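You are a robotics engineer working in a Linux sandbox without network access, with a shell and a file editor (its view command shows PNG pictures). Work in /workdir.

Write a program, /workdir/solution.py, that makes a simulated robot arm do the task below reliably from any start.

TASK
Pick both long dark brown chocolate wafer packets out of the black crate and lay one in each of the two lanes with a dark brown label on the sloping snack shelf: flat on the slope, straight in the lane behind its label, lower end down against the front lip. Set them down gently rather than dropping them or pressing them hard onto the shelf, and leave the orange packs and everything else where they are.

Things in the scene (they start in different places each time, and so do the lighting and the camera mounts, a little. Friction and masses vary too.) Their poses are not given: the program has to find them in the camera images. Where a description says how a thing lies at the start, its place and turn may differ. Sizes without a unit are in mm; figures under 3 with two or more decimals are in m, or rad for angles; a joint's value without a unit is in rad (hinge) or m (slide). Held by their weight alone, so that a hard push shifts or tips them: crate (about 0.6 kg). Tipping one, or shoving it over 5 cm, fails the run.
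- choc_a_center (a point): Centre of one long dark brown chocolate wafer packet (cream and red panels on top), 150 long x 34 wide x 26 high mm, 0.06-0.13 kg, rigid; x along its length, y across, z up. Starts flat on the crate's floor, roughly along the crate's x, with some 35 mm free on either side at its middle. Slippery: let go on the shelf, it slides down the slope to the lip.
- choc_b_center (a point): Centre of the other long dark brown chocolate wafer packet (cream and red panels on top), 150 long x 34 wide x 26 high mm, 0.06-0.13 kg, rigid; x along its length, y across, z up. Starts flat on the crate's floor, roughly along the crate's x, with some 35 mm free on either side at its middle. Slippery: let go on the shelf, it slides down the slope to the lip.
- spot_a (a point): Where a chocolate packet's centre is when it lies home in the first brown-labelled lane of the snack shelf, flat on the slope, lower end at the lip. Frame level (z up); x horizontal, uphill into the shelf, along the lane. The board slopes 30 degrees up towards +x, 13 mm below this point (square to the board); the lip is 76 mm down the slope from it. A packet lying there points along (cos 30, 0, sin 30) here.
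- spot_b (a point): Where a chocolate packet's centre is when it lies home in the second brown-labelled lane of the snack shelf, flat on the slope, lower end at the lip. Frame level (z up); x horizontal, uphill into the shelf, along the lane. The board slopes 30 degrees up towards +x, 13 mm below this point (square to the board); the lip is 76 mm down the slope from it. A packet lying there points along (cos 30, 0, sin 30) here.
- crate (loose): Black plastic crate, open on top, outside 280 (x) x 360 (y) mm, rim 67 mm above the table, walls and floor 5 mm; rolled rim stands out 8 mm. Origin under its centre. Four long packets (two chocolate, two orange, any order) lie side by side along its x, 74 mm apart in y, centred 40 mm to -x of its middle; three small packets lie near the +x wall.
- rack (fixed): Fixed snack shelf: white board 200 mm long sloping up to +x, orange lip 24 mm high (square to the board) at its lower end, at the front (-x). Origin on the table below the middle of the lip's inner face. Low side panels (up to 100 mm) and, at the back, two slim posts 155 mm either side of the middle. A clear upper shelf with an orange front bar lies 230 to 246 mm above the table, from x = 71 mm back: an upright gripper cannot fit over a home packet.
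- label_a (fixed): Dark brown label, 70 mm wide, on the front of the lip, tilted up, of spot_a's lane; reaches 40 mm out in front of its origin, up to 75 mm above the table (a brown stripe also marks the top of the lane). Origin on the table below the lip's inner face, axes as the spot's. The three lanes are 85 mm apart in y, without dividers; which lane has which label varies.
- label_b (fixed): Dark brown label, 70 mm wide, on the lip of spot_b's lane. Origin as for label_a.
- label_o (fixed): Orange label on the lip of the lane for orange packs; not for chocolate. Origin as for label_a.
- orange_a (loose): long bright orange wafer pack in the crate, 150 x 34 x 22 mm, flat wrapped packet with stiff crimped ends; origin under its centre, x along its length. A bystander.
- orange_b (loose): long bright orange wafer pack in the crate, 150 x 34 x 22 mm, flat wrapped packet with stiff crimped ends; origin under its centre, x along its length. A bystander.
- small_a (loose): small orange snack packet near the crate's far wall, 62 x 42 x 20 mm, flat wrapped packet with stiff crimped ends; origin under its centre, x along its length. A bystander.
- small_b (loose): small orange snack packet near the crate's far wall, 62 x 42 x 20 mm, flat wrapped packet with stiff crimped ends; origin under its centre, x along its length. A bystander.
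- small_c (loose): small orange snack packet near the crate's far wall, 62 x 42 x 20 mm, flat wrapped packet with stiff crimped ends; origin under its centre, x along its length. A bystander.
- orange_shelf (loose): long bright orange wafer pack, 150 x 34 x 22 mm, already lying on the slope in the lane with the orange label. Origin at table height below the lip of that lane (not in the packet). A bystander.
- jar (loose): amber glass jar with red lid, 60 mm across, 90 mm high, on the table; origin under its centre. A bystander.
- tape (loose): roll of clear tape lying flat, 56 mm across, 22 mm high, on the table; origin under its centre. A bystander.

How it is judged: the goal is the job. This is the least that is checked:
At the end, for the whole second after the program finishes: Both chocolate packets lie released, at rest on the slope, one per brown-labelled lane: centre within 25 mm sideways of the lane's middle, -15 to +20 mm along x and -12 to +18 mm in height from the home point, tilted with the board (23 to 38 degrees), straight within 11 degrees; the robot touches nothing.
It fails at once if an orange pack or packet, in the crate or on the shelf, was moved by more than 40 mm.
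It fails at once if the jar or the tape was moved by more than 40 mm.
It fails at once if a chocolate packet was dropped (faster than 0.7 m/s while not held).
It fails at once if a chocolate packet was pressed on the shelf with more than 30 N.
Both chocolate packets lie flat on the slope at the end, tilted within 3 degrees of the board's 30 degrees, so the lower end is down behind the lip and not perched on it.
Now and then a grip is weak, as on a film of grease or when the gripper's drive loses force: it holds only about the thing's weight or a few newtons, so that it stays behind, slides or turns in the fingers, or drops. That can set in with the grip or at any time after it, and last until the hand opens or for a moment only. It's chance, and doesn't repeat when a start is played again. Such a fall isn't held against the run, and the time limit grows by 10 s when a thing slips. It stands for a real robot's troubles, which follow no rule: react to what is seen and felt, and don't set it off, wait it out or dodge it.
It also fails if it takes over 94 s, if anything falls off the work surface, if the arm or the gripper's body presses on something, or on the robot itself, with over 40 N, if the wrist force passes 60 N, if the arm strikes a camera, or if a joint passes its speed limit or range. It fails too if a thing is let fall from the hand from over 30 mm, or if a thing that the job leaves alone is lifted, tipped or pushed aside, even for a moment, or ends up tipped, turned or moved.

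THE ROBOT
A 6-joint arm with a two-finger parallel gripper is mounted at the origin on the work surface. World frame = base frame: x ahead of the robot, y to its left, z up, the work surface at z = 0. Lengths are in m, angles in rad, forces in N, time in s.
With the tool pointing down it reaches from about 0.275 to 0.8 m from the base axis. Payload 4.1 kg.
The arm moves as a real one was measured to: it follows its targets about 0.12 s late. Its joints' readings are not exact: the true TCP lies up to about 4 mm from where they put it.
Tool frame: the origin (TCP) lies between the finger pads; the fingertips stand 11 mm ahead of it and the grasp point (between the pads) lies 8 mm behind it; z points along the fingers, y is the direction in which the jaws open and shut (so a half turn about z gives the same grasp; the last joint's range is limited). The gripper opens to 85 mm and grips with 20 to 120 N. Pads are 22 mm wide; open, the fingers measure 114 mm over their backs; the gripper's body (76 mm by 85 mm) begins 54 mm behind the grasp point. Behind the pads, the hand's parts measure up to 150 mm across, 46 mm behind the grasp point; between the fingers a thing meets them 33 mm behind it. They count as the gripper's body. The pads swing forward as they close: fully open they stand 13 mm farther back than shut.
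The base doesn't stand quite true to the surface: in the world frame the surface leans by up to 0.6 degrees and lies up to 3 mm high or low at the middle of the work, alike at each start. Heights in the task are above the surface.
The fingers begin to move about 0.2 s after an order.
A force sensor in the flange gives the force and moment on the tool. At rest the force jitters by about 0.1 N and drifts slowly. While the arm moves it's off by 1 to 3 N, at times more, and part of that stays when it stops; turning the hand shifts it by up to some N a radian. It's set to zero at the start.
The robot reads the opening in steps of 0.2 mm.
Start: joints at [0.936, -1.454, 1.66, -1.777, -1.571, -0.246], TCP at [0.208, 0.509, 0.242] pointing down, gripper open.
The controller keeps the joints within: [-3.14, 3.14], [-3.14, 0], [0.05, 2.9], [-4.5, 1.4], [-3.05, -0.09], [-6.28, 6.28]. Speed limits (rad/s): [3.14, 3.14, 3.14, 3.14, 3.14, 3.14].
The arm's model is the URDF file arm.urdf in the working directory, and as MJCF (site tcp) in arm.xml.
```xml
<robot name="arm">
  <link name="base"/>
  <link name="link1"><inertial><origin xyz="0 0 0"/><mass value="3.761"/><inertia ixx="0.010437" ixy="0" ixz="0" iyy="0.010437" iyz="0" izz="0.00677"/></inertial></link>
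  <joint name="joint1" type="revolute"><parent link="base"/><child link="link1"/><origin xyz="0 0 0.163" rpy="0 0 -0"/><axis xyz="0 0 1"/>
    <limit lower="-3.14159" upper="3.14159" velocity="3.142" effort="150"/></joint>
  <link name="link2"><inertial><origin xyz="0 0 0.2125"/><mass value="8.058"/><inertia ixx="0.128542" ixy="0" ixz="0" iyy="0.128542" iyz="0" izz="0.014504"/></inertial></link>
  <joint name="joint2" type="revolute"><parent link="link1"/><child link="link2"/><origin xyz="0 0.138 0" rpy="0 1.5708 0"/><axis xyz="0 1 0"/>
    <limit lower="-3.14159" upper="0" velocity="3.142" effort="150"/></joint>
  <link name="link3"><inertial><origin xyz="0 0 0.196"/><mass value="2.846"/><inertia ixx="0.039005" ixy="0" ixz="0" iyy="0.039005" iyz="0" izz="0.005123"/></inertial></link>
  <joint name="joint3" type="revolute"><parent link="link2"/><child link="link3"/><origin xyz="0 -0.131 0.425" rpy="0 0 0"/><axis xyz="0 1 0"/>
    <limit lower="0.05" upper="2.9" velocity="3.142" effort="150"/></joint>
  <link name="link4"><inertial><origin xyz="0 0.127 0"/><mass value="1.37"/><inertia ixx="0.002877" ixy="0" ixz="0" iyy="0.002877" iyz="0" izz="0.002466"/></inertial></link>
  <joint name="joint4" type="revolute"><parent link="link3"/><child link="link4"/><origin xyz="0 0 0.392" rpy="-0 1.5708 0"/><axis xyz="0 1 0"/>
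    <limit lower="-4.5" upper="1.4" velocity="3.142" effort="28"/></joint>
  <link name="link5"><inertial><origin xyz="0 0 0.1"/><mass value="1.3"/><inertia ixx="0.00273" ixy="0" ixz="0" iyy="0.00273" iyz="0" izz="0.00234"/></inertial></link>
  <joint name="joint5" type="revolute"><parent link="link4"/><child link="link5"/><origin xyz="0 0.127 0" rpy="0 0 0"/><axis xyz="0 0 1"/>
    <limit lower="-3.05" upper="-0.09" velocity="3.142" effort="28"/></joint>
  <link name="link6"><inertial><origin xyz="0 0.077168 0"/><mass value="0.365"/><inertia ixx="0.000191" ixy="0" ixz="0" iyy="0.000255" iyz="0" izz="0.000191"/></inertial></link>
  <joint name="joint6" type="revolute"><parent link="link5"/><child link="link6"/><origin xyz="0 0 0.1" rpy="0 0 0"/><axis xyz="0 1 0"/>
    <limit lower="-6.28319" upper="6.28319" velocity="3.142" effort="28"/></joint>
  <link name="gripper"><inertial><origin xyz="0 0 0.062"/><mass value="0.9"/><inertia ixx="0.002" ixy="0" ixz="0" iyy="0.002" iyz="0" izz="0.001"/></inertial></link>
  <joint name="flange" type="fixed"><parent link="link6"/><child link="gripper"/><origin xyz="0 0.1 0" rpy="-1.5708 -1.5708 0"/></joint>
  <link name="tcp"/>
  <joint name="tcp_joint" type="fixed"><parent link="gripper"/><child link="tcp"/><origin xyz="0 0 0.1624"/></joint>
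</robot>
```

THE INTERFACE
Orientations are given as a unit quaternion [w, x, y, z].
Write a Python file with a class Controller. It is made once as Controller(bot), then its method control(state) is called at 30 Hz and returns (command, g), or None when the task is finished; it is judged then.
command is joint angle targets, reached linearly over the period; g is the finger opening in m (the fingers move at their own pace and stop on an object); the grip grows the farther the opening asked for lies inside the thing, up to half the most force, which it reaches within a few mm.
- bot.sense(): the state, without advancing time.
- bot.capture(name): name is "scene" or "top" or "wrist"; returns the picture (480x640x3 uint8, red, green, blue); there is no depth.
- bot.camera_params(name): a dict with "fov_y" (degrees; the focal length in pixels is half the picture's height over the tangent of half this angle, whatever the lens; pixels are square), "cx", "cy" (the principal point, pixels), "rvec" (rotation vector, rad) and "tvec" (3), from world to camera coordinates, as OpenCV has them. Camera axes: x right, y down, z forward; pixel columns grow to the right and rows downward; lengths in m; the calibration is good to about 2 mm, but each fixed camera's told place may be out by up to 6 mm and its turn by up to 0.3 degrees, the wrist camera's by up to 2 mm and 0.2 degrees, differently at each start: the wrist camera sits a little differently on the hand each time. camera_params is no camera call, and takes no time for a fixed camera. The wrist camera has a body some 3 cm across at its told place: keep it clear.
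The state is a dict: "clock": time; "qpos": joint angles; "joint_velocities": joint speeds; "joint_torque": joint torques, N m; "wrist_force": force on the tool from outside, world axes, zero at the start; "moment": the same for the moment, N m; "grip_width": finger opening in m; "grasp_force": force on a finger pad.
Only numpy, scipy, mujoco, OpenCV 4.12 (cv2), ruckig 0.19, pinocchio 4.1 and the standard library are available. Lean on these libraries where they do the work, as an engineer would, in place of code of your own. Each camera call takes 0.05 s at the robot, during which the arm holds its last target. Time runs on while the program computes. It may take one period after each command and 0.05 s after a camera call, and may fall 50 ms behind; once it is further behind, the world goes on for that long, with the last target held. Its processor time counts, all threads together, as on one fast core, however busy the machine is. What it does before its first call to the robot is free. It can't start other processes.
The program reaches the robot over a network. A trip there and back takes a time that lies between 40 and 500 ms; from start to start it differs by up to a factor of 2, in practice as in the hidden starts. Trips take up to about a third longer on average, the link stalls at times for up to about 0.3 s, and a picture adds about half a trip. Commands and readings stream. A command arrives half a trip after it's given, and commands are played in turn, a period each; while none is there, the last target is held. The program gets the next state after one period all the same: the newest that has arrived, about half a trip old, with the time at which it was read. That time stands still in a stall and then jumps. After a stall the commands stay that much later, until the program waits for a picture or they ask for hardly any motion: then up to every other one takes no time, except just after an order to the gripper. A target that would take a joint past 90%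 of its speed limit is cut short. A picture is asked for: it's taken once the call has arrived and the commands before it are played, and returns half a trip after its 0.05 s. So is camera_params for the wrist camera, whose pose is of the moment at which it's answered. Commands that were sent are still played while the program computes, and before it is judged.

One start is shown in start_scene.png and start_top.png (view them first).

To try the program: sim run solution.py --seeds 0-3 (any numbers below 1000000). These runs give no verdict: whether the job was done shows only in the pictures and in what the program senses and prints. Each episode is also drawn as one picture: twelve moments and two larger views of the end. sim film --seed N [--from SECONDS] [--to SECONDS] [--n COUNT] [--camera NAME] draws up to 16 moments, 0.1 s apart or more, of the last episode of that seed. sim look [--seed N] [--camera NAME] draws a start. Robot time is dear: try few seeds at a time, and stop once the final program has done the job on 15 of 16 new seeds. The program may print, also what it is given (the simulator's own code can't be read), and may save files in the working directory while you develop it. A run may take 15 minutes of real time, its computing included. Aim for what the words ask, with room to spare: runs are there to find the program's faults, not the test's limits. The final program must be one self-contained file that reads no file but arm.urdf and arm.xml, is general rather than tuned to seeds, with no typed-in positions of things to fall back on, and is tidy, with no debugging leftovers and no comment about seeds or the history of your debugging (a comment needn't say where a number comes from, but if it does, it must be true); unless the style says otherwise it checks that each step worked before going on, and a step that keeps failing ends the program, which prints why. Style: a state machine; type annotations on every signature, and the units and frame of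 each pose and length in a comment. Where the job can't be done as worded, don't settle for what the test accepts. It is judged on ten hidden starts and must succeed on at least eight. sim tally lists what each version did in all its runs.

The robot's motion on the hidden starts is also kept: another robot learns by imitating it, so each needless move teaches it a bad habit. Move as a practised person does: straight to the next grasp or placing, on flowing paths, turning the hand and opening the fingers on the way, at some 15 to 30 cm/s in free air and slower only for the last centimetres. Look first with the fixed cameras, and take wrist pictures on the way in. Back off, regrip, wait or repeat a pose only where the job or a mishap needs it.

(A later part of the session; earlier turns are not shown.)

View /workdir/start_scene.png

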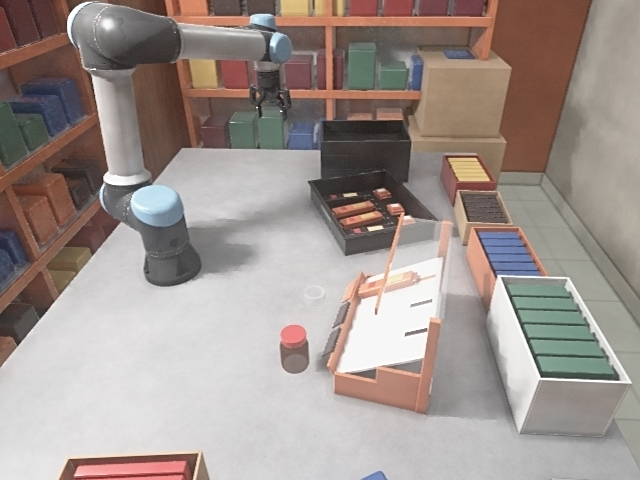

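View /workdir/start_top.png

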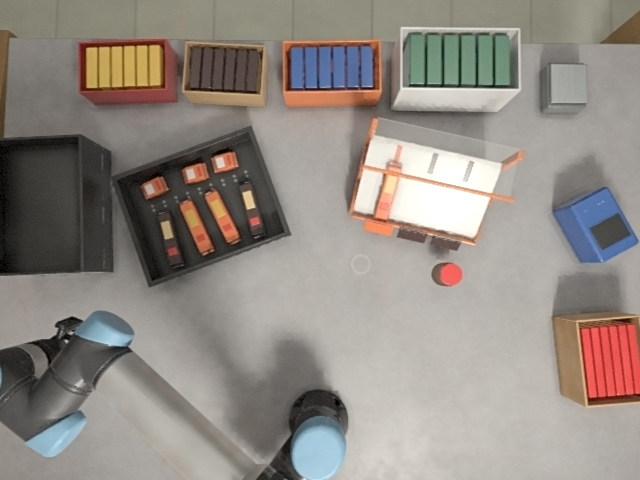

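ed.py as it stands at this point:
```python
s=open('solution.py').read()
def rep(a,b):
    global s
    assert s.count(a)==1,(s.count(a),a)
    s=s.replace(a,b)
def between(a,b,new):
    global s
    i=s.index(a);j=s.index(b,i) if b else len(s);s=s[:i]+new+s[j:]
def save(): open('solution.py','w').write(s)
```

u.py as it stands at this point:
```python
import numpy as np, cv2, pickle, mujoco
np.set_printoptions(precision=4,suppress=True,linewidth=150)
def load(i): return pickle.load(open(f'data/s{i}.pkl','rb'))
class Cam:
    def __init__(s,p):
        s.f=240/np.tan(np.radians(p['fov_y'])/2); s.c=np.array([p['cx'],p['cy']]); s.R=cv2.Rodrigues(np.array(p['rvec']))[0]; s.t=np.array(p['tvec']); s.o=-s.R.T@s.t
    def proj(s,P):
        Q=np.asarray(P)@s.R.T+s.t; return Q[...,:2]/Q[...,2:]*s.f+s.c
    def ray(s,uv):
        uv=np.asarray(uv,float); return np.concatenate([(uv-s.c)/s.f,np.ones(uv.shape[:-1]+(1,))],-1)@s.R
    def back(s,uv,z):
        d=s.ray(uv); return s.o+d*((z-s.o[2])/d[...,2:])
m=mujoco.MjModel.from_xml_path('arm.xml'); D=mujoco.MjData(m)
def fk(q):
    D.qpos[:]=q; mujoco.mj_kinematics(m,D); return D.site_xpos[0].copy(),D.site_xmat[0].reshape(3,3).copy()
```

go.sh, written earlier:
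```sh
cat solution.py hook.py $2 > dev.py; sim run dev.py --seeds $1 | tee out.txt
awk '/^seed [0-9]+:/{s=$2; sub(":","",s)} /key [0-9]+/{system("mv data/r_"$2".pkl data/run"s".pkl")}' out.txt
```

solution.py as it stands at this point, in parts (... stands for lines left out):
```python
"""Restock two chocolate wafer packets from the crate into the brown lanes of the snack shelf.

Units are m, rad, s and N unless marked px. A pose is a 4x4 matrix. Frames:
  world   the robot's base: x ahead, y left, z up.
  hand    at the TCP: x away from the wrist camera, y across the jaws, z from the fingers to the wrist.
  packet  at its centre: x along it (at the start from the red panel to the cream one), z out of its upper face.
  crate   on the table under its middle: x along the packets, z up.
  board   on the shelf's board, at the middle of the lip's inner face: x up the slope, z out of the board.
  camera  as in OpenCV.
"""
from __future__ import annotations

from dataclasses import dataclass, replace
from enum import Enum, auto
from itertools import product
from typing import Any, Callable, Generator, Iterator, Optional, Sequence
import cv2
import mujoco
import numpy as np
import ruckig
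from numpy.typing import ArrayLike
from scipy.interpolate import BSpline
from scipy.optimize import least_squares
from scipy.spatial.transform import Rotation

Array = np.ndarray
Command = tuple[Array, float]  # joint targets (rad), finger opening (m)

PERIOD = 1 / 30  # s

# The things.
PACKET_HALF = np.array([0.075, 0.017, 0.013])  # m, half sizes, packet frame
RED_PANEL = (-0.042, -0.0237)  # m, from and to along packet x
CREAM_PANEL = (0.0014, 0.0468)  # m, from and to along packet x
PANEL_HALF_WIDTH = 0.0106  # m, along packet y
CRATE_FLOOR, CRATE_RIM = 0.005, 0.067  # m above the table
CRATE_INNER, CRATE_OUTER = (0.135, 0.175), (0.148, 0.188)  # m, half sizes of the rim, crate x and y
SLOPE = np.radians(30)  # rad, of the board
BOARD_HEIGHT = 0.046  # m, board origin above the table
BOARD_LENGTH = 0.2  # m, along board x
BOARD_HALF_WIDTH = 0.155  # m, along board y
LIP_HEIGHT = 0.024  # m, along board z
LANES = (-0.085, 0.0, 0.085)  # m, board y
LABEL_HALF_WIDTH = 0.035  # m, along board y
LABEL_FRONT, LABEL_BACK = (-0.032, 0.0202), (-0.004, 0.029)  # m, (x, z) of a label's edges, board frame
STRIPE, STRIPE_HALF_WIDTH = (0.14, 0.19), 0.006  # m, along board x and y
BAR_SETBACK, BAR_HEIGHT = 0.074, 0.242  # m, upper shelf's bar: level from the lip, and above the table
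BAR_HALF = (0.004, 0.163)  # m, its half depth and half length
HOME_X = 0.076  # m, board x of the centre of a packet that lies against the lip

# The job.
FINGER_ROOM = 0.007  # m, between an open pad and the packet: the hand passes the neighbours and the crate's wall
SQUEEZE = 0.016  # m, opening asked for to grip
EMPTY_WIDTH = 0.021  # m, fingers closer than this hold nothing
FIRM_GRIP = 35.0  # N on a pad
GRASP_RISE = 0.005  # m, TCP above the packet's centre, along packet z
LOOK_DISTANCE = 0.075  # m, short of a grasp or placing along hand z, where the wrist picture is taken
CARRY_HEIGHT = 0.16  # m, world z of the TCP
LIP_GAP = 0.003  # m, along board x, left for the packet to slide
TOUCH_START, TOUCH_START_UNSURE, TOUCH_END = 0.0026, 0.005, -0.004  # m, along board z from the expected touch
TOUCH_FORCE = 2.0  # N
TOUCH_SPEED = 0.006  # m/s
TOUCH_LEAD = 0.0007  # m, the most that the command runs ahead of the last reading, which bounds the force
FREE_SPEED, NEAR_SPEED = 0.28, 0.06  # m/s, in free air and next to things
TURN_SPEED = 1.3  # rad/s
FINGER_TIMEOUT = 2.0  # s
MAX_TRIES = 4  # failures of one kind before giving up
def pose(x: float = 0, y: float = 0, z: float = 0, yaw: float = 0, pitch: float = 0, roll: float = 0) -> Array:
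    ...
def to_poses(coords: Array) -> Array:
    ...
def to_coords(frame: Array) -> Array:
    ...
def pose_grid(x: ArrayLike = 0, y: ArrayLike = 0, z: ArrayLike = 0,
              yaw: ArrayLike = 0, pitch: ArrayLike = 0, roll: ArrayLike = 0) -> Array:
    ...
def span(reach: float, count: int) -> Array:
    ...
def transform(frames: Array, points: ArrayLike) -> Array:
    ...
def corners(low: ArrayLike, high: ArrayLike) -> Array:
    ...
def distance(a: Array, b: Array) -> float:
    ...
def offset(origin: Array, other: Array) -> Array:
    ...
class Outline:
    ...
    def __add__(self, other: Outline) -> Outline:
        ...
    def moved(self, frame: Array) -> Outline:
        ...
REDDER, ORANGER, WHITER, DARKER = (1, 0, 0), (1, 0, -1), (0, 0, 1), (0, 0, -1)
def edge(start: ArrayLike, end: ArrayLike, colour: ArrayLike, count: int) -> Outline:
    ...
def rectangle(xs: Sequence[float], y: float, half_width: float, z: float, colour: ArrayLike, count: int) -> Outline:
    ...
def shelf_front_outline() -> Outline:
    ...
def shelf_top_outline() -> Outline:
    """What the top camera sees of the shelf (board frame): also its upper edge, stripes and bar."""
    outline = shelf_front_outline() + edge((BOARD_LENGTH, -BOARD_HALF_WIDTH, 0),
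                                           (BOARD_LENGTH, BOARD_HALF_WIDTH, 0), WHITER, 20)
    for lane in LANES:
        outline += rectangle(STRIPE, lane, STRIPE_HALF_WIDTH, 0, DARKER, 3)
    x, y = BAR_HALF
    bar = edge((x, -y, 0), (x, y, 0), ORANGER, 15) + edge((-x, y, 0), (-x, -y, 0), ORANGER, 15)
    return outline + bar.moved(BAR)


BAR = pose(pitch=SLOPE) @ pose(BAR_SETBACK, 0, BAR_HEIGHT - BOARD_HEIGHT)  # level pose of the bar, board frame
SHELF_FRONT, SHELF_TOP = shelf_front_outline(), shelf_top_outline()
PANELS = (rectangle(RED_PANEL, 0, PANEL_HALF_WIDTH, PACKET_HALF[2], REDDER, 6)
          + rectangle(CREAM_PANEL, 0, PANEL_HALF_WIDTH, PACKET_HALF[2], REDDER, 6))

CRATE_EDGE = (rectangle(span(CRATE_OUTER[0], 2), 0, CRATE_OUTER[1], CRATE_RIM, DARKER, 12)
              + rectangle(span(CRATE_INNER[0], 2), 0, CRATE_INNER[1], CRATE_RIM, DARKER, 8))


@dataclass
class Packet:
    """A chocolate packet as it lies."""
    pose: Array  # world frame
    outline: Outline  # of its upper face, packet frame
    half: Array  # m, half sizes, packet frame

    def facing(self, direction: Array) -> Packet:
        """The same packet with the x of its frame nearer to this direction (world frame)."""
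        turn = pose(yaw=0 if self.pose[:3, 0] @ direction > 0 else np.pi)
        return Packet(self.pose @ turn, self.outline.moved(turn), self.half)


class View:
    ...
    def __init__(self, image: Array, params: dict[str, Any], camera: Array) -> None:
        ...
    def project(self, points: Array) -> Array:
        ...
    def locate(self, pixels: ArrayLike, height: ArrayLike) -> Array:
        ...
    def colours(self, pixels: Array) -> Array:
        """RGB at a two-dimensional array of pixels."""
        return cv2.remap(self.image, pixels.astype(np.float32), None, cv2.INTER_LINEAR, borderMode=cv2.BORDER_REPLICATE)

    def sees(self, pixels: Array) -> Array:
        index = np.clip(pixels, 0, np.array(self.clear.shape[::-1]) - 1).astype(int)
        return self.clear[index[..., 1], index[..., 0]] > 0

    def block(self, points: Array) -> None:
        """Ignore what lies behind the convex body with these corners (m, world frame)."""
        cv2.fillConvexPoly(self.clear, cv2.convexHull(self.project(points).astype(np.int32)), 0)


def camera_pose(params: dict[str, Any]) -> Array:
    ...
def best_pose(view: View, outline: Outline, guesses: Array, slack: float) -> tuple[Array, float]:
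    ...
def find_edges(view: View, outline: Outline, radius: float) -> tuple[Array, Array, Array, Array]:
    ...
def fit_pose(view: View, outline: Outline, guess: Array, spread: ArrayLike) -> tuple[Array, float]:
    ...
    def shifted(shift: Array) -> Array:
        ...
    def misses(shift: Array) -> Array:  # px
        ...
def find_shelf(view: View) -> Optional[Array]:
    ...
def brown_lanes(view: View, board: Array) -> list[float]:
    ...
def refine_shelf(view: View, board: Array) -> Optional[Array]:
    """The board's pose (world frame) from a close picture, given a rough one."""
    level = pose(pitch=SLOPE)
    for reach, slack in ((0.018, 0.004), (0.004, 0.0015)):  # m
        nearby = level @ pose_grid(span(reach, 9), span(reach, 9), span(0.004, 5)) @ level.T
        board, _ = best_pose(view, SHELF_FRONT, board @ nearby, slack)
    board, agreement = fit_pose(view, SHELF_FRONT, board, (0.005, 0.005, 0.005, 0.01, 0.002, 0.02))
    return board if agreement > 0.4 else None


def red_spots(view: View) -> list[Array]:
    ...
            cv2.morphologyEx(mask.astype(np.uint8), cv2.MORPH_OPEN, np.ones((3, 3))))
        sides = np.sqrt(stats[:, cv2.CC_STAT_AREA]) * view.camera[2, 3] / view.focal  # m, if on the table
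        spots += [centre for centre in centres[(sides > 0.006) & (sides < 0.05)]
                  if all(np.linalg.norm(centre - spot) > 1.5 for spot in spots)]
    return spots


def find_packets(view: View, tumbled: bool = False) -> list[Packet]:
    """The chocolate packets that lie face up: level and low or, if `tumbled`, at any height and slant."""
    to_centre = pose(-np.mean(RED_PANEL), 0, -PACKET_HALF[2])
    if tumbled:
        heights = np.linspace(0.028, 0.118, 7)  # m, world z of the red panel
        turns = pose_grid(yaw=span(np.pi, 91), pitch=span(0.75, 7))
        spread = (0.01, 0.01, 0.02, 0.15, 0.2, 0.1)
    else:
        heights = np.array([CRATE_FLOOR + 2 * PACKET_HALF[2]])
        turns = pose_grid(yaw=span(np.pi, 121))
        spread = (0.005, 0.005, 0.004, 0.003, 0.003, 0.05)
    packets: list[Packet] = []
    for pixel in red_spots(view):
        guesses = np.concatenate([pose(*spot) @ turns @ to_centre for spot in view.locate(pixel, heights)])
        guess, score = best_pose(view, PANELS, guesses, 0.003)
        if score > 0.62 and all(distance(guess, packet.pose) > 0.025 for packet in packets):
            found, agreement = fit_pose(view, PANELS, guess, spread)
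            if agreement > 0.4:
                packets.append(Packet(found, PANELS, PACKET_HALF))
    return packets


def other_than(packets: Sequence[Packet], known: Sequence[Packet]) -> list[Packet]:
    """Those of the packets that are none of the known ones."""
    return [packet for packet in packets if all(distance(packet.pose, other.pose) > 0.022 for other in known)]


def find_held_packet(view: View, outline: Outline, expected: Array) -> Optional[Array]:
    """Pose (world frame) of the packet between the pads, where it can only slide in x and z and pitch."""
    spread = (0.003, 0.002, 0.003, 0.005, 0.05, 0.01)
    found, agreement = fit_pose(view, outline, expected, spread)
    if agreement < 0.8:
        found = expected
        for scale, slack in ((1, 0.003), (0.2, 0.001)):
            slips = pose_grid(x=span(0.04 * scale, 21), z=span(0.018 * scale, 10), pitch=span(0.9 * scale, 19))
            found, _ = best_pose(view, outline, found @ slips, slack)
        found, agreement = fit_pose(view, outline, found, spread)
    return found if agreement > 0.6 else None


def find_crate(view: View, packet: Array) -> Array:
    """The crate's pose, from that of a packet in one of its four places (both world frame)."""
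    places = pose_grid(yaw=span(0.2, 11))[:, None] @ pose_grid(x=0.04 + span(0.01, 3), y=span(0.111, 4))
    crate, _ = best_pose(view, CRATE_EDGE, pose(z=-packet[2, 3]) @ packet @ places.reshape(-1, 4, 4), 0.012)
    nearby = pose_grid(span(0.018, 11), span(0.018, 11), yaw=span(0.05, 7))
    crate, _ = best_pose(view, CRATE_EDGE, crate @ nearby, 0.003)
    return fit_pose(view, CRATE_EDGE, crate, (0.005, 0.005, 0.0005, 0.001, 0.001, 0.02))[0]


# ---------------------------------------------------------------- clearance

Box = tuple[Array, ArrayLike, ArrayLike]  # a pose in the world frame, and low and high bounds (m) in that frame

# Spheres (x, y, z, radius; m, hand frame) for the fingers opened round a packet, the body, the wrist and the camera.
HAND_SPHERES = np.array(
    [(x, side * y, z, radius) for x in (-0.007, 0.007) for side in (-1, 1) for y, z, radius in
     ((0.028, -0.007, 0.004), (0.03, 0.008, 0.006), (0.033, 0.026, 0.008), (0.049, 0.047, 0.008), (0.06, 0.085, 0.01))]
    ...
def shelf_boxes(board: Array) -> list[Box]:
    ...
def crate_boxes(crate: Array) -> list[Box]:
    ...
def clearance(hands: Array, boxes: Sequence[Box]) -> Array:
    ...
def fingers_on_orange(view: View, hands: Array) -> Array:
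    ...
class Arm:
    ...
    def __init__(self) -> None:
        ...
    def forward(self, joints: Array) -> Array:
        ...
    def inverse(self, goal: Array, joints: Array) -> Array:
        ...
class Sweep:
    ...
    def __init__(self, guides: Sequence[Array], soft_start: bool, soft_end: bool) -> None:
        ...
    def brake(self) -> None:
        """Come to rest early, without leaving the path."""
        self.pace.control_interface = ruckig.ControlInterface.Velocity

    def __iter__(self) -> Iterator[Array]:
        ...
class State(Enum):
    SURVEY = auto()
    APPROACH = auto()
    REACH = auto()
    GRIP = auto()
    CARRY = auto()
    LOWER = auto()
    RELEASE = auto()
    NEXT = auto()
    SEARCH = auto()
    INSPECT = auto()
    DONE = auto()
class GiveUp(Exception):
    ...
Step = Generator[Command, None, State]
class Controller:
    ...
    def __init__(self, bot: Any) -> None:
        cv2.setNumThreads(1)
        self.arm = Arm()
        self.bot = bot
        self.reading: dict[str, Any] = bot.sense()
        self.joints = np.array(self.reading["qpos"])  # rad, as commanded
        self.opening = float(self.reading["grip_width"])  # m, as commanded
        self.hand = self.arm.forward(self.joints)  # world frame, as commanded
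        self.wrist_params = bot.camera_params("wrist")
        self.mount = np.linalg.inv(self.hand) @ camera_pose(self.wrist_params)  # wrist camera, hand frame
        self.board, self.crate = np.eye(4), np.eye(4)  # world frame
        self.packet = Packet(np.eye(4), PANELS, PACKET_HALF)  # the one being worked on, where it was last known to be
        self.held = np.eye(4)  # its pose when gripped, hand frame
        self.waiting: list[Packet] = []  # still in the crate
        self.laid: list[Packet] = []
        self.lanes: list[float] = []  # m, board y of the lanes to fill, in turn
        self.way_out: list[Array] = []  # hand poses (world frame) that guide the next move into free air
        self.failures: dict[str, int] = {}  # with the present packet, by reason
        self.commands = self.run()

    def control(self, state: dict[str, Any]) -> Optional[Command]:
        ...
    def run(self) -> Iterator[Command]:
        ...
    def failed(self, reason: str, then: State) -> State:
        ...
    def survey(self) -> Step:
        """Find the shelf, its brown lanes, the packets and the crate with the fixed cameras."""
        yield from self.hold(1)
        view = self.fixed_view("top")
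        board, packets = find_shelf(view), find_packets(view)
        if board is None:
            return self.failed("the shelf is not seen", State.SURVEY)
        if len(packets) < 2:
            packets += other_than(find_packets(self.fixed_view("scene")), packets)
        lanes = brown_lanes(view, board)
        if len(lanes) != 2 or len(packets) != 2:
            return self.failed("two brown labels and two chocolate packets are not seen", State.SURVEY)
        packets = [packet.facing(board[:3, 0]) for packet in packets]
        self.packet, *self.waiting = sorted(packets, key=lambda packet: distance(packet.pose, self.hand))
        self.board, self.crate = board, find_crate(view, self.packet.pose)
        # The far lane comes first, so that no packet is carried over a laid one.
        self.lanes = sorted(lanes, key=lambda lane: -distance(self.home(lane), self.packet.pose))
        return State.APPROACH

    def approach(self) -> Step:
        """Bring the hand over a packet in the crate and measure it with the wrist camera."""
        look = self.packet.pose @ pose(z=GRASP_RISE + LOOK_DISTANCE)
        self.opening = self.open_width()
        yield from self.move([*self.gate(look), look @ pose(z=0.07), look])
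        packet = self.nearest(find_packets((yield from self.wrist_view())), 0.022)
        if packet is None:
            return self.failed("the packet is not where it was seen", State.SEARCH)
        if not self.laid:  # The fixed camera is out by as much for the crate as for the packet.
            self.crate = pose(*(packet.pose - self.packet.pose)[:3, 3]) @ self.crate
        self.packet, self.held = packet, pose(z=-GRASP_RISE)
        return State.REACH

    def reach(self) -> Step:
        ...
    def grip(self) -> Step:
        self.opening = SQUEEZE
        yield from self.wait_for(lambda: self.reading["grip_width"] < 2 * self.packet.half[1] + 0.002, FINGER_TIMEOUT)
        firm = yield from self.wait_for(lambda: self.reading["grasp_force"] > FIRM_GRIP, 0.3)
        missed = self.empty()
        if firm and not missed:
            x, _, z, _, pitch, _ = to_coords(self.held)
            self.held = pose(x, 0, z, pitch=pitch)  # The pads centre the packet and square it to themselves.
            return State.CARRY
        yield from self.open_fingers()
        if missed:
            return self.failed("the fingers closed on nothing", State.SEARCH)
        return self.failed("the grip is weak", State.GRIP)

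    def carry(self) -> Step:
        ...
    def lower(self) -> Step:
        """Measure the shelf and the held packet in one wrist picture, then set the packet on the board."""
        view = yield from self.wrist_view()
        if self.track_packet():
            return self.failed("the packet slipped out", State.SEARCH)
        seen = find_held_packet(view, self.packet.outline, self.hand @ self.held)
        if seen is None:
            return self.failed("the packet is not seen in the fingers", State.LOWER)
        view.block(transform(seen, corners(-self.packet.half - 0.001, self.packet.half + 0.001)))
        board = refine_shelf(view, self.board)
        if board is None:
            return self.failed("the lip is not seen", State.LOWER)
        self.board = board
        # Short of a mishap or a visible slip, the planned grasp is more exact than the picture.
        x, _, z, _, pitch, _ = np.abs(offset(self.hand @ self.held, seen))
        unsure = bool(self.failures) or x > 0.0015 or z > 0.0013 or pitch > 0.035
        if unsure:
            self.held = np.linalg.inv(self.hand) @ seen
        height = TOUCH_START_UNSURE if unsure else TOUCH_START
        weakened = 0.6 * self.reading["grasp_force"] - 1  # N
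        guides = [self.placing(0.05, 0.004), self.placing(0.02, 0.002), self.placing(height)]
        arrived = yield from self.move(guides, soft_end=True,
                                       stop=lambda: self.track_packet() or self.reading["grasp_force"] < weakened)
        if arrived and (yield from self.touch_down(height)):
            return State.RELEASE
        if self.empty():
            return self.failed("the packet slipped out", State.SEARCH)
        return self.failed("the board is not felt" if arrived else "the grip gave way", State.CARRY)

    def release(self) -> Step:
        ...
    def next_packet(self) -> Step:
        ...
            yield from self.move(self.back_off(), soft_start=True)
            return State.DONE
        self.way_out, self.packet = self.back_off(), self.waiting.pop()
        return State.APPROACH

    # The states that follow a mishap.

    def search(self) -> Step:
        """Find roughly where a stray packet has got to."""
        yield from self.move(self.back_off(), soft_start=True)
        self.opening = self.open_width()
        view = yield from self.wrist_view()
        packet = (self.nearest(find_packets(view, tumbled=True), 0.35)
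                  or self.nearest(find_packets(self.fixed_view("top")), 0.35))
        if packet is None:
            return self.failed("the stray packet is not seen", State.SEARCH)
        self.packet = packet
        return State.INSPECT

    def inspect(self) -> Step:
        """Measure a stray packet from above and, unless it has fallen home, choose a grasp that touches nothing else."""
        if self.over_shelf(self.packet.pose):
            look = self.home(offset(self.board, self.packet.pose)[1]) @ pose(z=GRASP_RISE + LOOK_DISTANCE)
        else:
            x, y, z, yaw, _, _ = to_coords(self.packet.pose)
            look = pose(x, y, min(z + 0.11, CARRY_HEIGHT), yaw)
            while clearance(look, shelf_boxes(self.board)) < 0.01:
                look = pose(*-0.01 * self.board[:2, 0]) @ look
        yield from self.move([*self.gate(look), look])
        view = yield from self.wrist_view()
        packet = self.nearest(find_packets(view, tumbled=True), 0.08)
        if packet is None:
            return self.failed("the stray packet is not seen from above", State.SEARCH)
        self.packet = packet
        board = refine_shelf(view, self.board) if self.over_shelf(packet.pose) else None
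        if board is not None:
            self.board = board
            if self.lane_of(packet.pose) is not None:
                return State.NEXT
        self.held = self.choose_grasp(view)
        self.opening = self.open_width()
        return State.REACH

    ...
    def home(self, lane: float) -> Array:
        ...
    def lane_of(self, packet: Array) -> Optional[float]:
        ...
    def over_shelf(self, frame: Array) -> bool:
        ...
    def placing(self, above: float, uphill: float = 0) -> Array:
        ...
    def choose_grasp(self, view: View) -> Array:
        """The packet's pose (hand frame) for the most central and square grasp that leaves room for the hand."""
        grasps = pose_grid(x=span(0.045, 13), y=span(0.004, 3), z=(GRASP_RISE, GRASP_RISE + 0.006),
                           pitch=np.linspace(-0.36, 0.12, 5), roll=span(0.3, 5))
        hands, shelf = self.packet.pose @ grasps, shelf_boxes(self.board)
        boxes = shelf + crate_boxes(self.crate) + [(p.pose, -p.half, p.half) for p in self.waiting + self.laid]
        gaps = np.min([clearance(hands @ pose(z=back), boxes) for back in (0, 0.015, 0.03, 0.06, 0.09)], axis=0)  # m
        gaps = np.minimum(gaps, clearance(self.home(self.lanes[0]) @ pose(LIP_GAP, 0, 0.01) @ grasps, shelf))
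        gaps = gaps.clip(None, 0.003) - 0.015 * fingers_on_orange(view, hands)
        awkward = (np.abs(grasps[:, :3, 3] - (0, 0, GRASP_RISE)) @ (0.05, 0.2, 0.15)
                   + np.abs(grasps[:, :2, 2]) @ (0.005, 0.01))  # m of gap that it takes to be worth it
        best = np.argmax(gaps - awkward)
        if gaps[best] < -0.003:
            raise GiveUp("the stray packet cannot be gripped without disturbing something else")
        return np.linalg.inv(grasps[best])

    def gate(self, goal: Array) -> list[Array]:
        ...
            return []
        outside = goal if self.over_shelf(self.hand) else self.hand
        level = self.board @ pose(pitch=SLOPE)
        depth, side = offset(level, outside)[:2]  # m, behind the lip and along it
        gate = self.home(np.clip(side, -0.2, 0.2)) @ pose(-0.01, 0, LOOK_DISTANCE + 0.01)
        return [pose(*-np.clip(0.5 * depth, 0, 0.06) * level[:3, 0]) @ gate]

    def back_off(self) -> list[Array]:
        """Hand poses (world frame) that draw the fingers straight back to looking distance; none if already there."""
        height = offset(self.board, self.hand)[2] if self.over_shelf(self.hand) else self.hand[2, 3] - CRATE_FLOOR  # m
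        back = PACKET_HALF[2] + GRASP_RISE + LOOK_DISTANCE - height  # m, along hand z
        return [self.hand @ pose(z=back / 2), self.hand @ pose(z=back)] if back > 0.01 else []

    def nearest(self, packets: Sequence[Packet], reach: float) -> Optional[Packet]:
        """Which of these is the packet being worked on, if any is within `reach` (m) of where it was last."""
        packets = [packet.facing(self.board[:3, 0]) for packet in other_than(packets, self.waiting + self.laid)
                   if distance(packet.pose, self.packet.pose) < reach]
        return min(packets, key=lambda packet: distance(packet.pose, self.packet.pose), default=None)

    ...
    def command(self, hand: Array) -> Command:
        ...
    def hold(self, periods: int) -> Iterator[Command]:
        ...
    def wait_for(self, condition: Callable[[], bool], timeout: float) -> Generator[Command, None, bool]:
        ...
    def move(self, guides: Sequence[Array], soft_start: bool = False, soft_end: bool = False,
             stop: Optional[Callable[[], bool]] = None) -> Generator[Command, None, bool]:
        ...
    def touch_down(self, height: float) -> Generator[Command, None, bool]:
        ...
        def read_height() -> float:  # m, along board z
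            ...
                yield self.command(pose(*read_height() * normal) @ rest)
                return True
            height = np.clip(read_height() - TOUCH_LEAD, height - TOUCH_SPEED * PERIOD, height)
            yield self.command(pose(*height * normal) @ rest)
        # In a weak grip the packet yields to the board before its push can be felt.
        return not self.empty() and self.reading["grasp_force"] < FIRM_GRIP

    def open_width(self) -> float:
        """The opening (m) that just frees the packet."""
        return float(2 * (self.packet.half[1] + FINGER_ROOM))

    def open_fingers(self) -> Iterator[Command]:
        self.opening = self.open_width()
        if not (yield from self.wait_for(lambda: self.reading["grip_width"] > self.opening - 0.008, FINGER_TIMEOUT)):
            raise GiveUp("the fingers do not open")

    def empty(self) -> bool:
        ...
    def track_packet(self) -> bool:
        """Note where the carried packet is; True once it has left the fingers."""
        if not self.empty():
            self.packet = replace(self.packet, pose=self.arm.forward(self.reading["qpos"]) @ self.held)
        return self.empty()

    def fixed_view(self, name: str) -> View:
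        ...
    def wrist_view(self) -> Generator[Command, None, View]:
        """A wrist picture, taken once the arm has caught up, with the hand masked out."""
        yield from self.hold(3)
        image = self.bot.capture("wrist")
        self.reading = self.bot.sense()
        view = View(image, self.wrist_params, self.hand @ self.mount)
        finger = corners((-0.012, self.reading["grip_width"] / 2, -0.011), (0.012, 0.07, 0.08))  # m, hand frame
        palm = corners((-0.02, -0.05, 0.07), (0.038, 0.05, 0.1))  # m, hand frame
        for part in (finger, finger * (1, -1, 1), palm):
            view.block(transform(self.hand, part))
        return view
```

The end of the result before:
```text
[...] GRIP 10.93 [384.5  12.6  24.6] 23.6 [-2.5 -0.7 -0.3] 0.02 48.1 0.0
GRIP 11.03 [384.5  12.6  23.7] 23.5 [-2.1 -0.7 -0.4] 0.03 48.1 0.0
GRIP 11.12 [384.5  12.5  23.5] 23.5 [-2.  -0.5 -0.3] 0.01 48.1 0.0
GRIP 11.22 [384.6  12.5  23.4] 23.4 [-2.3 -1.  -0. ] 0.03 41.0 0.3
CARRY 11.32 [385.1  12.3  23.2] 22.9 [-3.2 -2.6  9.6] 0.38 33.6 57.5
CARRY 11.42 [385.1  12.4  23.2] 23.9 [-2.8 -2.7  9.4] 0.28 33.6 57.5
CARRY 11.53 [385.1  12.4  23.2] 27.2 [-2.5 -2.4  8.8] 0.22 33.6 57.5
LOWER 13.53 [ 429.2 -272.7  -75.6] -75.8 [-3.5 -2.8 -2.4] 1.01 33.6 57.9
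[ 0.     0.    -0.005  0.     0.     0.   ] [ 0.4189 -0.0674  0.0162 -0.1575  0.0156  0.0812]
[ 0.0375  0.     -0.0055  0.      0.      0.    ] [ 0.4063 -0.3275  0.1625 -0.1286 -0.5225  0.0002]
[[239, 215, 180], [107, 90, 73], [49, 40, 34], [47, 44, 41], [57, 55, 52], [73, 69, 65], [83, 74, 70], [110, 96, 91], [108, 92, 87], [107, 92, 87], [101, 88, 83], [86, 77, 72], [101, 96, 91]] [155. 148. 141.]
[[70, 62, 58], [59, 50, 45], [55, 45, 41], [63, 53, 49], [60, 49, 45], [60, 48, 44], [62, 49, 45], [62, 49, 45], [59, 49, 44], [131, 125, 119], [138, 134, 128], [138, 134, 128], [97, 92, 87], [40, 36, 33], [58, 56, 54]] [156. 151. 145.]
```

```bash
cd /workdir; python - <<'E'
from ed import *
rep('''        """Come to rest early, without leaving the path."""
        self.pace.control_interface = ruckig.ControlInterface.Velocity
''','''        """Come to rest quickly, without leaving the path."""
        self.pace.control_interface = ruckig.ControlInterface.Velocity
        self.pace.max_acceleration, self.pace.max_jerk = [15.0], [500.0]
''')
rep("(0.049, 0.047, 0.008), (0.06, 0.085, 0.01))]","(0.047, 0.046, 0.007), (0.06, 0.085, 0.01))]")
rep('''        if score > 0.62 and all(distance(guess, packet.pose) > 0.025 for packet in packets):
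''','''        orange = np.median(view.colours(view.project(transform(guess, wrapper))[None]) @ ORANGER) > 60
        if score > 0.55 and not orange and all(view.apart(guess, other.pose) for other in [*known, *packets]):
''')
rep('''def find_packets(view: View, tumbled: bool = False) -> list[Packet]:
    """The chocolate packets that lie face up: level and low or, if `tumbled`, at any height and slant."""
''','''def find_packets(view: View, known: Sequence[Packet] = (), tumbled: bool = False) -> list[Packet]:
    """Face-up chocolate packets besides the known ones: level and low or, if `tumbled`, at any height and slant."""
    wrapper = [(x, 0, PACKET_HALF[2]) for x in (-0.055, -0.011, 0.057)]  # m, packet frame, beside the panels
''')
between("def other_than","def find_crate",'''def find_held_packet(view: View, outline: Outline, expected: Array) -> Optional[Array]:
    """Pose (world frame) of the packet between the pads: near the expected one, or else slid and turned."""
    found, agreement = fit_pose(view, outline, expected, (0.003, 0.002, 0.003, 0.005, 0.05, 0.01))
    if agreement < 0.8:
        slips = pose_grid(x=span(0.04, 21), z=span(0.018, 10), pitch=span(0.9, 19))
        found, _ = best_pose(view, outline, expected @ slips, 0.004)
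        nearby = pose_grid(span(0.006, 9), span(0.0045, 7), span(0.008, 9), pitch=span(0.2, 9))
        found, _ = best_pose(view, outline, found @ nearby, 0.001)
        found, agreement = fit_pose(view, outline, found, (0.005, 0.003, 0.005, 0.08, 0.15, 0.02))
    return found if agreement > 0.6 else None


''')
rep('''    def block(self''','''    def apart(self, a: Array, b: Array) -> bool:
        """Whether packets at these poses (world frame) are in different places in the picture."""
        first, second = self.project(np.array([a[:3, 3], b[:3, 3]]))
        return bool(np.linalg.norm(first - second) * distance(a, self.camera) / self.focal > 0.022)

    def block(self''')
rep('other_than(find_packets(self.fixed_view("scene")), packets)','find_packets(self.fixed_view("scene"), packets)')
rep("self.nearest(find_packets((yield from self.wrist_view())), 0.022)","self.find_again((yield from self.wrist_view()), 0.025)")
between("    def nearest(","    # Acting",'''    def find_again(self, view: View, reach: float, tumbled: bool = False) -> Optional[Packet]:
        """The packet being worked on, if it is seen within `reach` (m) of where it was last."""
        packets = [packet.facing(self.board[:3, 0]) for packet in find_packets(view, self.waiting + self.laid, tumbled)
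                   if distance(packet.pose, self.packet.pose) < reach]
        return min(packets, key=lambda packet: distance(packet.pose, self.packet.pose), default=None)

''')
between("    def search(","    def inspect",'''    def search(self) -> Step:
        """Find roughly where a stray packet has got to; if it is hidden, rise and draw back for a wider view."""
        self.opening = OPENING
        yield from self.move(self.back_off(), soft_start=True)
        packet = (self.find_again((yield from self.wrist_view()), 0.4, tumbled=True)
                  or self.find_again(self.fixed_view("top"), 0.4) or self.find_again(self.fixed_view("scene"), 0.4))
        if packet is not None:
            self.packet = packet
            return State.INSPECT
        again = self.failed("the stray packet is not seen face up", State.SEARCH)
        vantage = pose(*self.packet.pose[:2, 3], max(self.hand[2, 3], CARRY_HEIGHT) + 0.04, to_coords(self.board)[3])
        vantage = self.drawn_back(vantage, vantage[2, 3] - 0.14)
        yield from self.move([*self.gate(vantage), vantage])
        return again

''')
rep('''            look = pose(x, y, min(z + 0.11, CARRY_HEIGHT), yaw)
            while clearance(look, shelf_boxes(self.board)) < 0.01:
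                look = pose(*-0.01 * self.board[:2, 0]) @ look
''','''            look = self.drawn_back(pose(x, y, np.clip(z + 0.1, 0.12, CARRY_HEIGHT), yaw), 0.01)
''')
rep("self.nearest(find_packets(view, tumbled=True), 0.08)","self.find_again(view, 0.08, tumbled=True)")
rep('''    def back_off(''','''    def drawn_back(self, hand: Array, gap: float) -> Array:
        """This hand pose (world frame), moved out in front of the shelf until it leaves the gap (m)."""
        while clearance(hand, shelf_boxes(self.board)) < gap:
            hand = pose(*-0.01 * self.board[:2, 0]) @ hand
        return hand

    def back_off(''')
# one packet size only
rep("    half: Array  # m, half sizes, packet frame\n","")
rep("self.outline.moved(turn), self.half)","self.outline.moved(turn))")
s_=__import__('ed')
s_.s=s_.s.replace("PANELS, PACKET_HALF)","PANELS)").replace("self.packet.half","PACKET_HALF").replace("self.open_width()","OPENING")
rep("[(p.pose, -p.half, p.half) for p in self.waiting + self.laid]","others")
rep("        boxes = shelf +","        others = [(packet.pose, -PACKET_HALF, PACKET_HALF) for packet in self.waiting + self.laid]\n        boxes = shelf +")
between("    def open_width","    def open_fingers","")
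between("FINGER_ROOM =","SQUEEZE","OPENING = 0.048  # m, frees a packet, yet the hand passes its neighbours and the crate's wall\n")
rep("z out of its upper face.","z out of its printed face.")
rep("# of its upper face,","# of its panels,")
rep("        self.waiting: list","        self.steady = True  # whether it was gripped as it first lay and the grip has stayed firm\n        self.waiting: list")
rep("self.packet, self.held = packet, pose(z=-GRASP_RISE)","self.packet, self.held, self.steady = packet, pose(z=-GRASP_RISE), True")
rep("""        self.held = self.choose_grasp(view)
        self.opening = OPENING
""","""        self.held, self.steady = self.choose_grasp(view), False
""")
rep('''        if seen is None:
            return self.failed("the packet is not seen in the fingers", State.LOWER)
''','''        if seen is None and not self.steady:
            return self.failed("the packet is not seen in the fingers", State.LOWER)
        if seen is None:  # Glare can hide the panels; the unbroken grip then vouches for the packet.
            seen = self.hand @ self.held
''')
rep("unsure = bool(self.failures) or","unsure = not self.steady or")
rep('''        """Note where the carried packet is; True once it has left the fingers."""
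''','''        """Note where the carried packet is and how it is held; True once it has left the fingers."""
        self.steady = self.steady and self.reading["grasp_force"] > FIRM_GRIP
''')
save()
E
cat > t4.py <<'E'
from u import *; import solution as S, sys, time; from solution import *
fp=S.fit_pose; ag=[]
def f(*a): r=fp(*a); ag.append(round(r[1],2)); return r
S.fit_pose=f
for n in sys.argv[1:]:
  r=pickle.load(open(f'data/{n}.pkl','rb'))
  for p in r['pics']:
    if p['n']!='wrist' or not .025<p['st']['grip_width']<.036: continue
    V=p['vars']; c=Controller.__new__(Controller); c.__dict__.update(V); c.wrist_params=p['p']
    c.bot=type('B',(),dict(capture=lambda s,n:p['im'],sense=lambda s:p['st']))()
    g=c.wrist_view()
    try:
        while 1: next(g)
    except StopIteration as e: v=e.value
    ag.clear(); h=find_held_packet(v,PANELS,c.hand@c.held)
    if h is None: print(n,'none',ag); continue
    v.block(transform(h,corners(-PACKET_HALF-.001,PACKET_HALF+.001))); b=refine_shelf(v,c.board); a=list(ag)
    rng=np.random.default_rng(0); hm=pose(.076,V['lanes'][0]); e=[]
    for _ in range(8):
        b2=refine_shelf(v,pose(*rng.uniform(-.014,.014,2),rng.uniform(-.005,.005))@pose(*b[:3,3],to_coords(b)[3]+rng.uniform(-.025,.025),-SLOPE))
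        e.append(abs(offset(b@hm,b2@hm)[:3]) if b2 is not None else [1,1,1])
    print(n,offset(c.hand@c.held,h),a,np.max(e,0)*1e3)
E
OMP_NUM_THREADS=1 python t4.py run2 run5 run6 run7 dropA3 dropA4
```

```text
run2 [ 0.0007  0.0009 -0.0003 -0.0019 -0.0169 -0.    ] [0.85, 0.96] [0.019  0.0467 0.0253]
run2 [ 0.0005  0.0009 -0.     -0.0021 -0.012   0.    ] [1.0, 0.9] [0.0167 3.217  0.1145]
run5 [ 0.0003  0.001  -0.0005 -0.0034 -0.008   0.0001] [1.0, 0.85] [0.1911 0.5979 1.5153]
run5 [ 0.0009  0.001  -0.0005 -0.002  -0.026  -0.    ] [1.0, 0.9] [0.0389 0.044  0.2752]
run6 [ 0.0003  0.0011  0.0002  0.0003 -0.022  -0.0001] [1.0, 0.94] [0.0282 0.03   0.0224]
run6 [-0.0002  0.0011 -0.0002  0.0003  0.0043 -0.    ] [1.0, 0.87] [0.0096 0.0885 0.0362]
run7 [ 0.0002 -0.      0.0002  0.0004 -0.0246  0.0002] [1.0, 0.76] [0.0246 0.0527 0.2998]
run7 [ 0.0004 -0.      0.0004  0.0006 -0.0217  0.0001] [1.0, 0.79] [0.1725 0.2337 1.56  ]
dropA3 none [0.25, 0.34]
dropA3 none [0.67, 0.53]
dropA3 none [0.67, 0.53]
dropA3 none [0.71, 0.56]
dropA3 none [0.71, 0.54]
dropA4 [ 0.0003  0.0005 -0.0148  0.0008 -0.0067  0.0049] [0.44, 1.0, 0.93] [2.3064 1.8766 1.3546]
dropA4 none [0.21, 0.25]
```

```bash
cd /workdir; python - <<'E'
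from ed import *
rep("""    board, agreement = fit_pose(view, SHELF_FRONT, board, (0.005, 0.005, 0.005, 0.01, 0.002, 0.02))
""","""    for _ in range(2):
        board, agreement = fit_pose(view, SHELF_FRONT, board, (0.005, 0.005, 0.005, 0.01, 0.001, 0.02))
""")
rep("""    for reach, slack in ((0.018, 0.004), (0.004, 0.0015)):  # m
        nearby = level @ pose_grid(span(reach, 9), span(reach, 9), span(0.004, 5)) @ level.T
        board, _ = best_pose(view, SHELF_FRONT, board @ nearby, slack)
""","""    coarse = pose_grid(span(0.02, 9), span(0.02, 9), span(0.005, 3))
    fine = pose_grid(span(0.004, 5), span(0.004, 5), span(0.005, 5), span(0.03, 5))
    for nearby, slack in ((coarse, 0.004), (fine, 0.0015)):
        board, _ = best_pose(view, SHELF_FRONT, board @ level @ nearby @ level.T, slack)
""")
rep("0.005, 0.05, 0.01))\n    if agreement < 0.8","0.005, 0.03, 0.01))\n    if agreement < 0.8")
save()
E
OMP_NUM_THREADS=1 python t4.py run2 run5 run7 dropA4
python - <<'E'
from u import *; import solution as S; from solution import *
p=pickle.load(open('data/dropA3.pkl','rb'))['pics'][4]
V=p['vars']; c=Controller.__new__(Controller); c.__dict__.update(V); c.wrist_params=p['p']
c.bot=type('B',(),dict(capture=lambda s,n:p['im'],sense=lambda s:p['st']))()
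g=c.wrist_view()
try:
    while 1: next(g)
except StopIteration as e: v=e.value
fp=S.fit_pose; out=[]
def f(*a):
    r=fp(*a); print(offset(c.hand,r[0]),r[1]); im=cv2.resize((p['im']+(v.clear==0)[...,None]*np.uint8([0,0,40]))[...,::-1],None,fx=4,fy=4)
    O=PANELS.moved(r[0]); t,n,fo,s=find_edges(v,O,1.5)
    for q,tt,a,b in zip(v.project(O.points),t,fo,s):
        cv2.circle(im,(q*4+2).astype(int),3,(0,255,0) if a else (255,255,0),-1); cv2.circle(im,(tt*4+2).astype(int),2,(255,255,255),-1)
    out.append(im[800:1900,900:1600]); return r
S.fit_pose=f; find_held_packet(v,PANELS,c.hand@c.held); cv2.imwrite('z.png',np.hstack(out))
E
```

View /workdir/z.png

```text
run2 [ 0.0006  0.0009 -0.0002 -0.0024 -0.0152 -0.    ] [0.85, 0.96, 0.95] [0.02   0.0157 0.0235]
run2 [ 0.0004  0.0009 -0.     -0.0023 -0.0099 -0.    ] [1.0, 0.89, 0.9] [0.0078 0.023  0.016 ]
run5 [ 0.0002  0.001  -0.0004 -0.0033 -0.0044  0.0001] [1.0, 0.85, 0.85] [0.0073 0.0344 0.0134]
run5 [ 0.0009  0.001  -0.0005 -0.002  -0.0225 -0.    ] [1.0, 0.89, 0.89] [0.0308 0.0194 0.141 ]
run7 [ 0.0001 -0.      0.0003 -0.0001 -0.0198  0.0002] [1.0, 0.75, 0.74] [0.0142 0.0177 0.0446]
run7 [ 0.0003 -0.      0.0005  0.0005 -0.0172  0.0001] [1.0, 0.79, 0.77] [0.1641 0.2047 1.476 ]
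dropA4 [ 0.0003  0.0005 -0.0148  0.0008 -0.0067  0.0049] [0.45, 1.0, 0.9, 0.93] [0.004  0.0043 0.0157]
dropA4 none [0.23, 0.25]
[ 0.0392 -0.0005 -0.0077 -0.0018 -0.0044  0.0002] 0.7083333333333334
[ 0.0087  0.0012 -0.0186  0.0243  0.7956  0.1193] 0.5319148936170213
```

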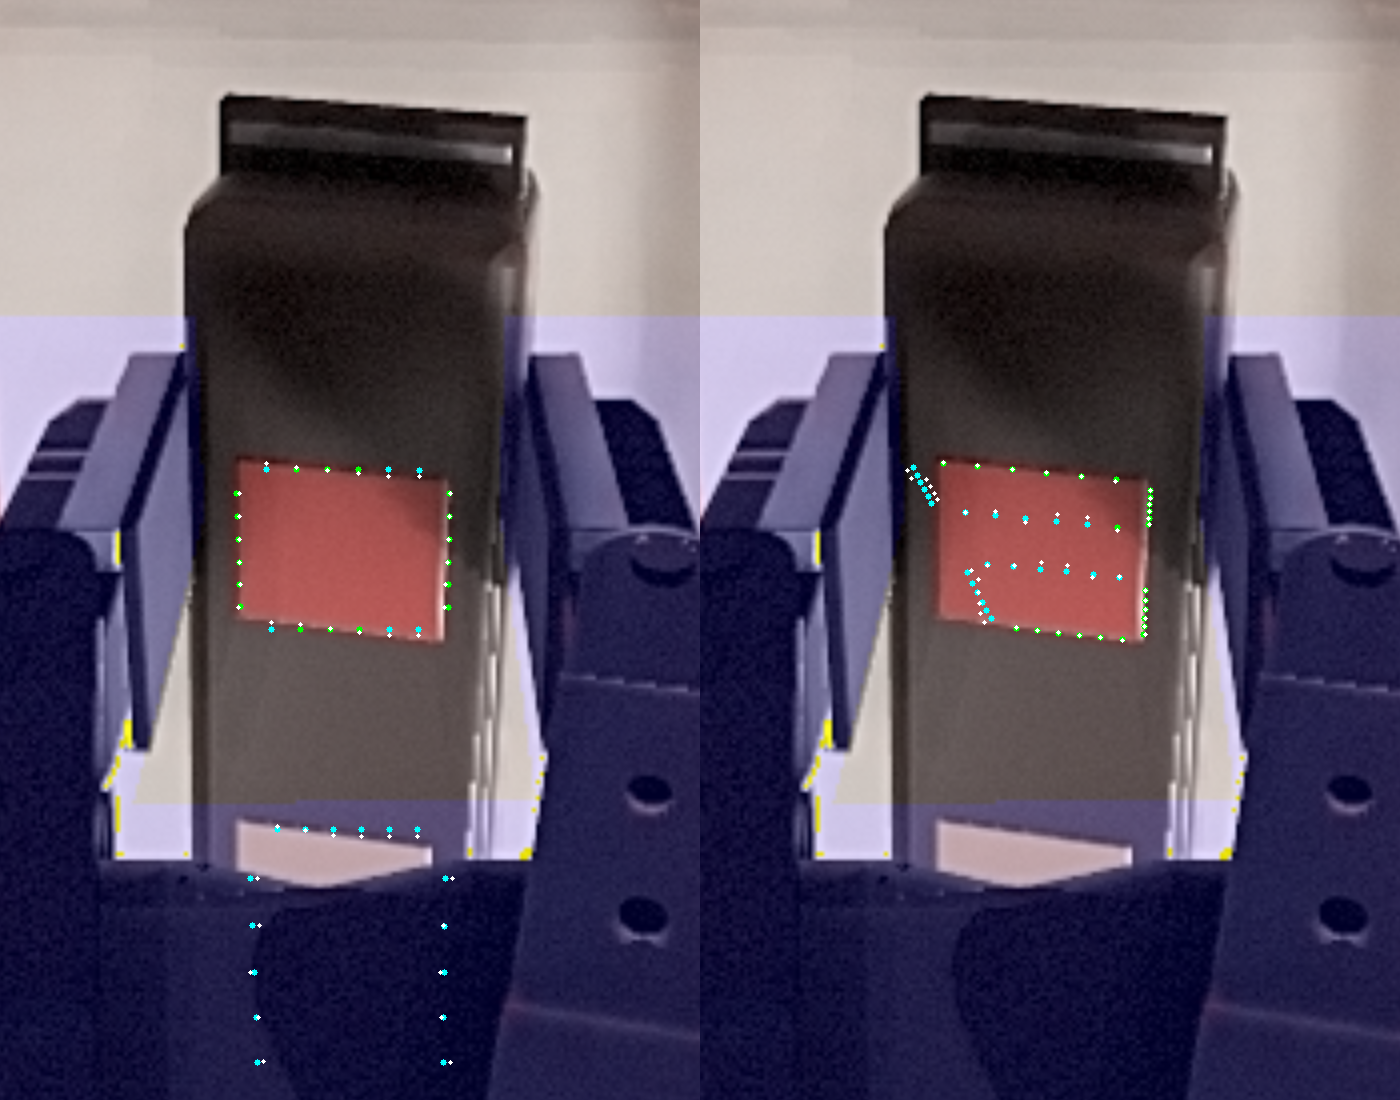

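```bash
cd /workdir; python - <<'E'
from ed import *
between("    found, agreement = fit_pose(view, outline, expected","def find_crate",'''    tight, loose = (0.003, 0.002, 0.003, 0.005, 0.03, 0.01), (0.005, 0.003, 0.005, 0.2, 0.1, 0.02)
    found, agreement = fit_pose(view, outline, expected, tight)
    if agreement < 0.8:
        slips = pose_grid(x=span(0.04, 21), z=span(0.018, 10), pitch=span(0.8, 17))
        guess, _ = best_pose(view, outline, expected @ slips, 0.004)
        nearby = pose_grid(span(0.006, 9), span(0.0045, 7), span(0.008, 9), pitch=span(0.2, 9))
        guess, _ = best_pose(view, outline, guess @ nearby, 0.001)
        found, agreement = max((fit_pose(view, outline, start, loose) for start in (found, guess)),
                               key=lambda fit: fit[1])
    return found if agreement > 0.65 else None


''')
rep("(0.038, 0.05, 0.1)","(0.036, 0.05, 0.1)")
rep("= 0.0026, 0.005,","= 0.003, 0.006,")
rep("pitch > 0.035","pitch > 0.04")
save()
E
OMP_NUM_THREADS=1 python t4.py dropA3
cat >> hook.py <<'E'
    def touch_down(s,h):
        t=s.reading['clock']; ok=yield from super().touch_down(h)
        print(' touch',ok,'start',h,'at %.1f mm'%(offset(s.placing(0),s.hand)[2]*1e3),'%.1f s'%(s.reading['clock']-t)); return ok
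    def next_packet(s):
        print(' home',(offset(s.home(s.lane_of(s.packet.pose)),s.packet.pose)*[1e3,1e3,1e3,57.3,57.3,57.3]).round(1)); return (yield from super().next_packet())
E
sed -i "s/^PLAN=.*/PLAN={93825:[('CARRY',14),('LOWER',1)],198522:[('LOWER',8),('LOWER',14)],32674:[('CARRY',55),('CARRY',18)]}/" drop.py; sh go.sh 1-3 drop.py
```

```text
dropA3 none [0.25, 0.31, 0.24]
dropA3 [ 0.0011  0.001  -0.0017 -0.0164  0.0133  0.1685] [0.71, 1.0, 0.53, 0.65, 0.65] [3.947  2.0685 0.8276]
dropA3 [ 0.001   0.0011 -0.0016 -0.0156  0.0156  0.1695] [0.67, 1.0, 0.54, 0.53, 0.58] [0.4378 1.5699 0.6102]
dropA3 [ 0.0012  0.001  -0.0017 -0.0162  0.0112  0.1681] [0.62, 1.0, 0.54, 0.63, 0.63] [3.3916 2.2958 1.7391]
dropA3 [ 0.001   0.0011 -0.0016 -0.0161  0.0146  0.1703] [0.71, 1.0, 0.54, 0.6, 0.62] [0.3342 2.0706 0.2379]
seed 1: ran (43.52 s, 2.59 s of it while the program computed)
  peaks (forces smoothed over 0.04 s; joint_speed as a share of its limit): {'wrist_N': 9.2, 'joint_speed': 0.53}
  printed:
    key 93825
    6.2 s: the packet slipped out; next SEARCH.
    8.6 s: the stray packet is not seen from above; next SEARCH.
     touch True start 0.006 at 2.4 mm 2.4 s
     home [-0.9  0.3  1.  -0.  -0.4  0. ]
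    28.4 s: the packet slipped out; next SEARCH.
     touch True start 0.006 at 2.1 mm 2.5 s
     home [-1.8  0.2  1.3  0.2 -0.4  0. ]
    Both packets lie home.
seed 2: stopped at 8.65 s: the force at the wrist passed 60 N (8.65 s, 0.15 s of it while the program computed)
  peaks (forces smoothed over 0.04 s; joint_speed as a share of its limit): {'wrist_N': 69.46, 'joint_speed': 0.56}
  printed:
    key 198522
    8.5 s: the grip gave way; next CARRY.
seed 3: ran (34.93 s, 1.62 s of it while the program computed)
  peaks (forces smoothed over 0.04 s; joint_speed as a share of its limit): {'wrist_N': 11.7, 'joint_speed': 0.55}
  printed:
    key 32674
    6.8 s: the packet slipped out; next SEARCH.
     touch True start 0.006 at 2.3 mm 1.7 s
     home [ 2.5 -1.5  1.5 -1.6  0.2  0. ]
    22.8 s: the packet slipped out; next SEARCH.
     touch True start 0.006 at 3.0 mm 1.5 s
     home [-0.8  1.6  2.   0.3 -0.4  0. ]
    Both packets lie home.
seed 1 drawn, picture: /workdir/pics/film_19_1.png
seed 2 drawn, picture: /workdir/pics/film_19_2.png
seed 3 drawn, picture: /workdir/pics/film_19_3.png
3 run
mv: cannot stat 'data/r_198522.pkl': No such file or directory
```

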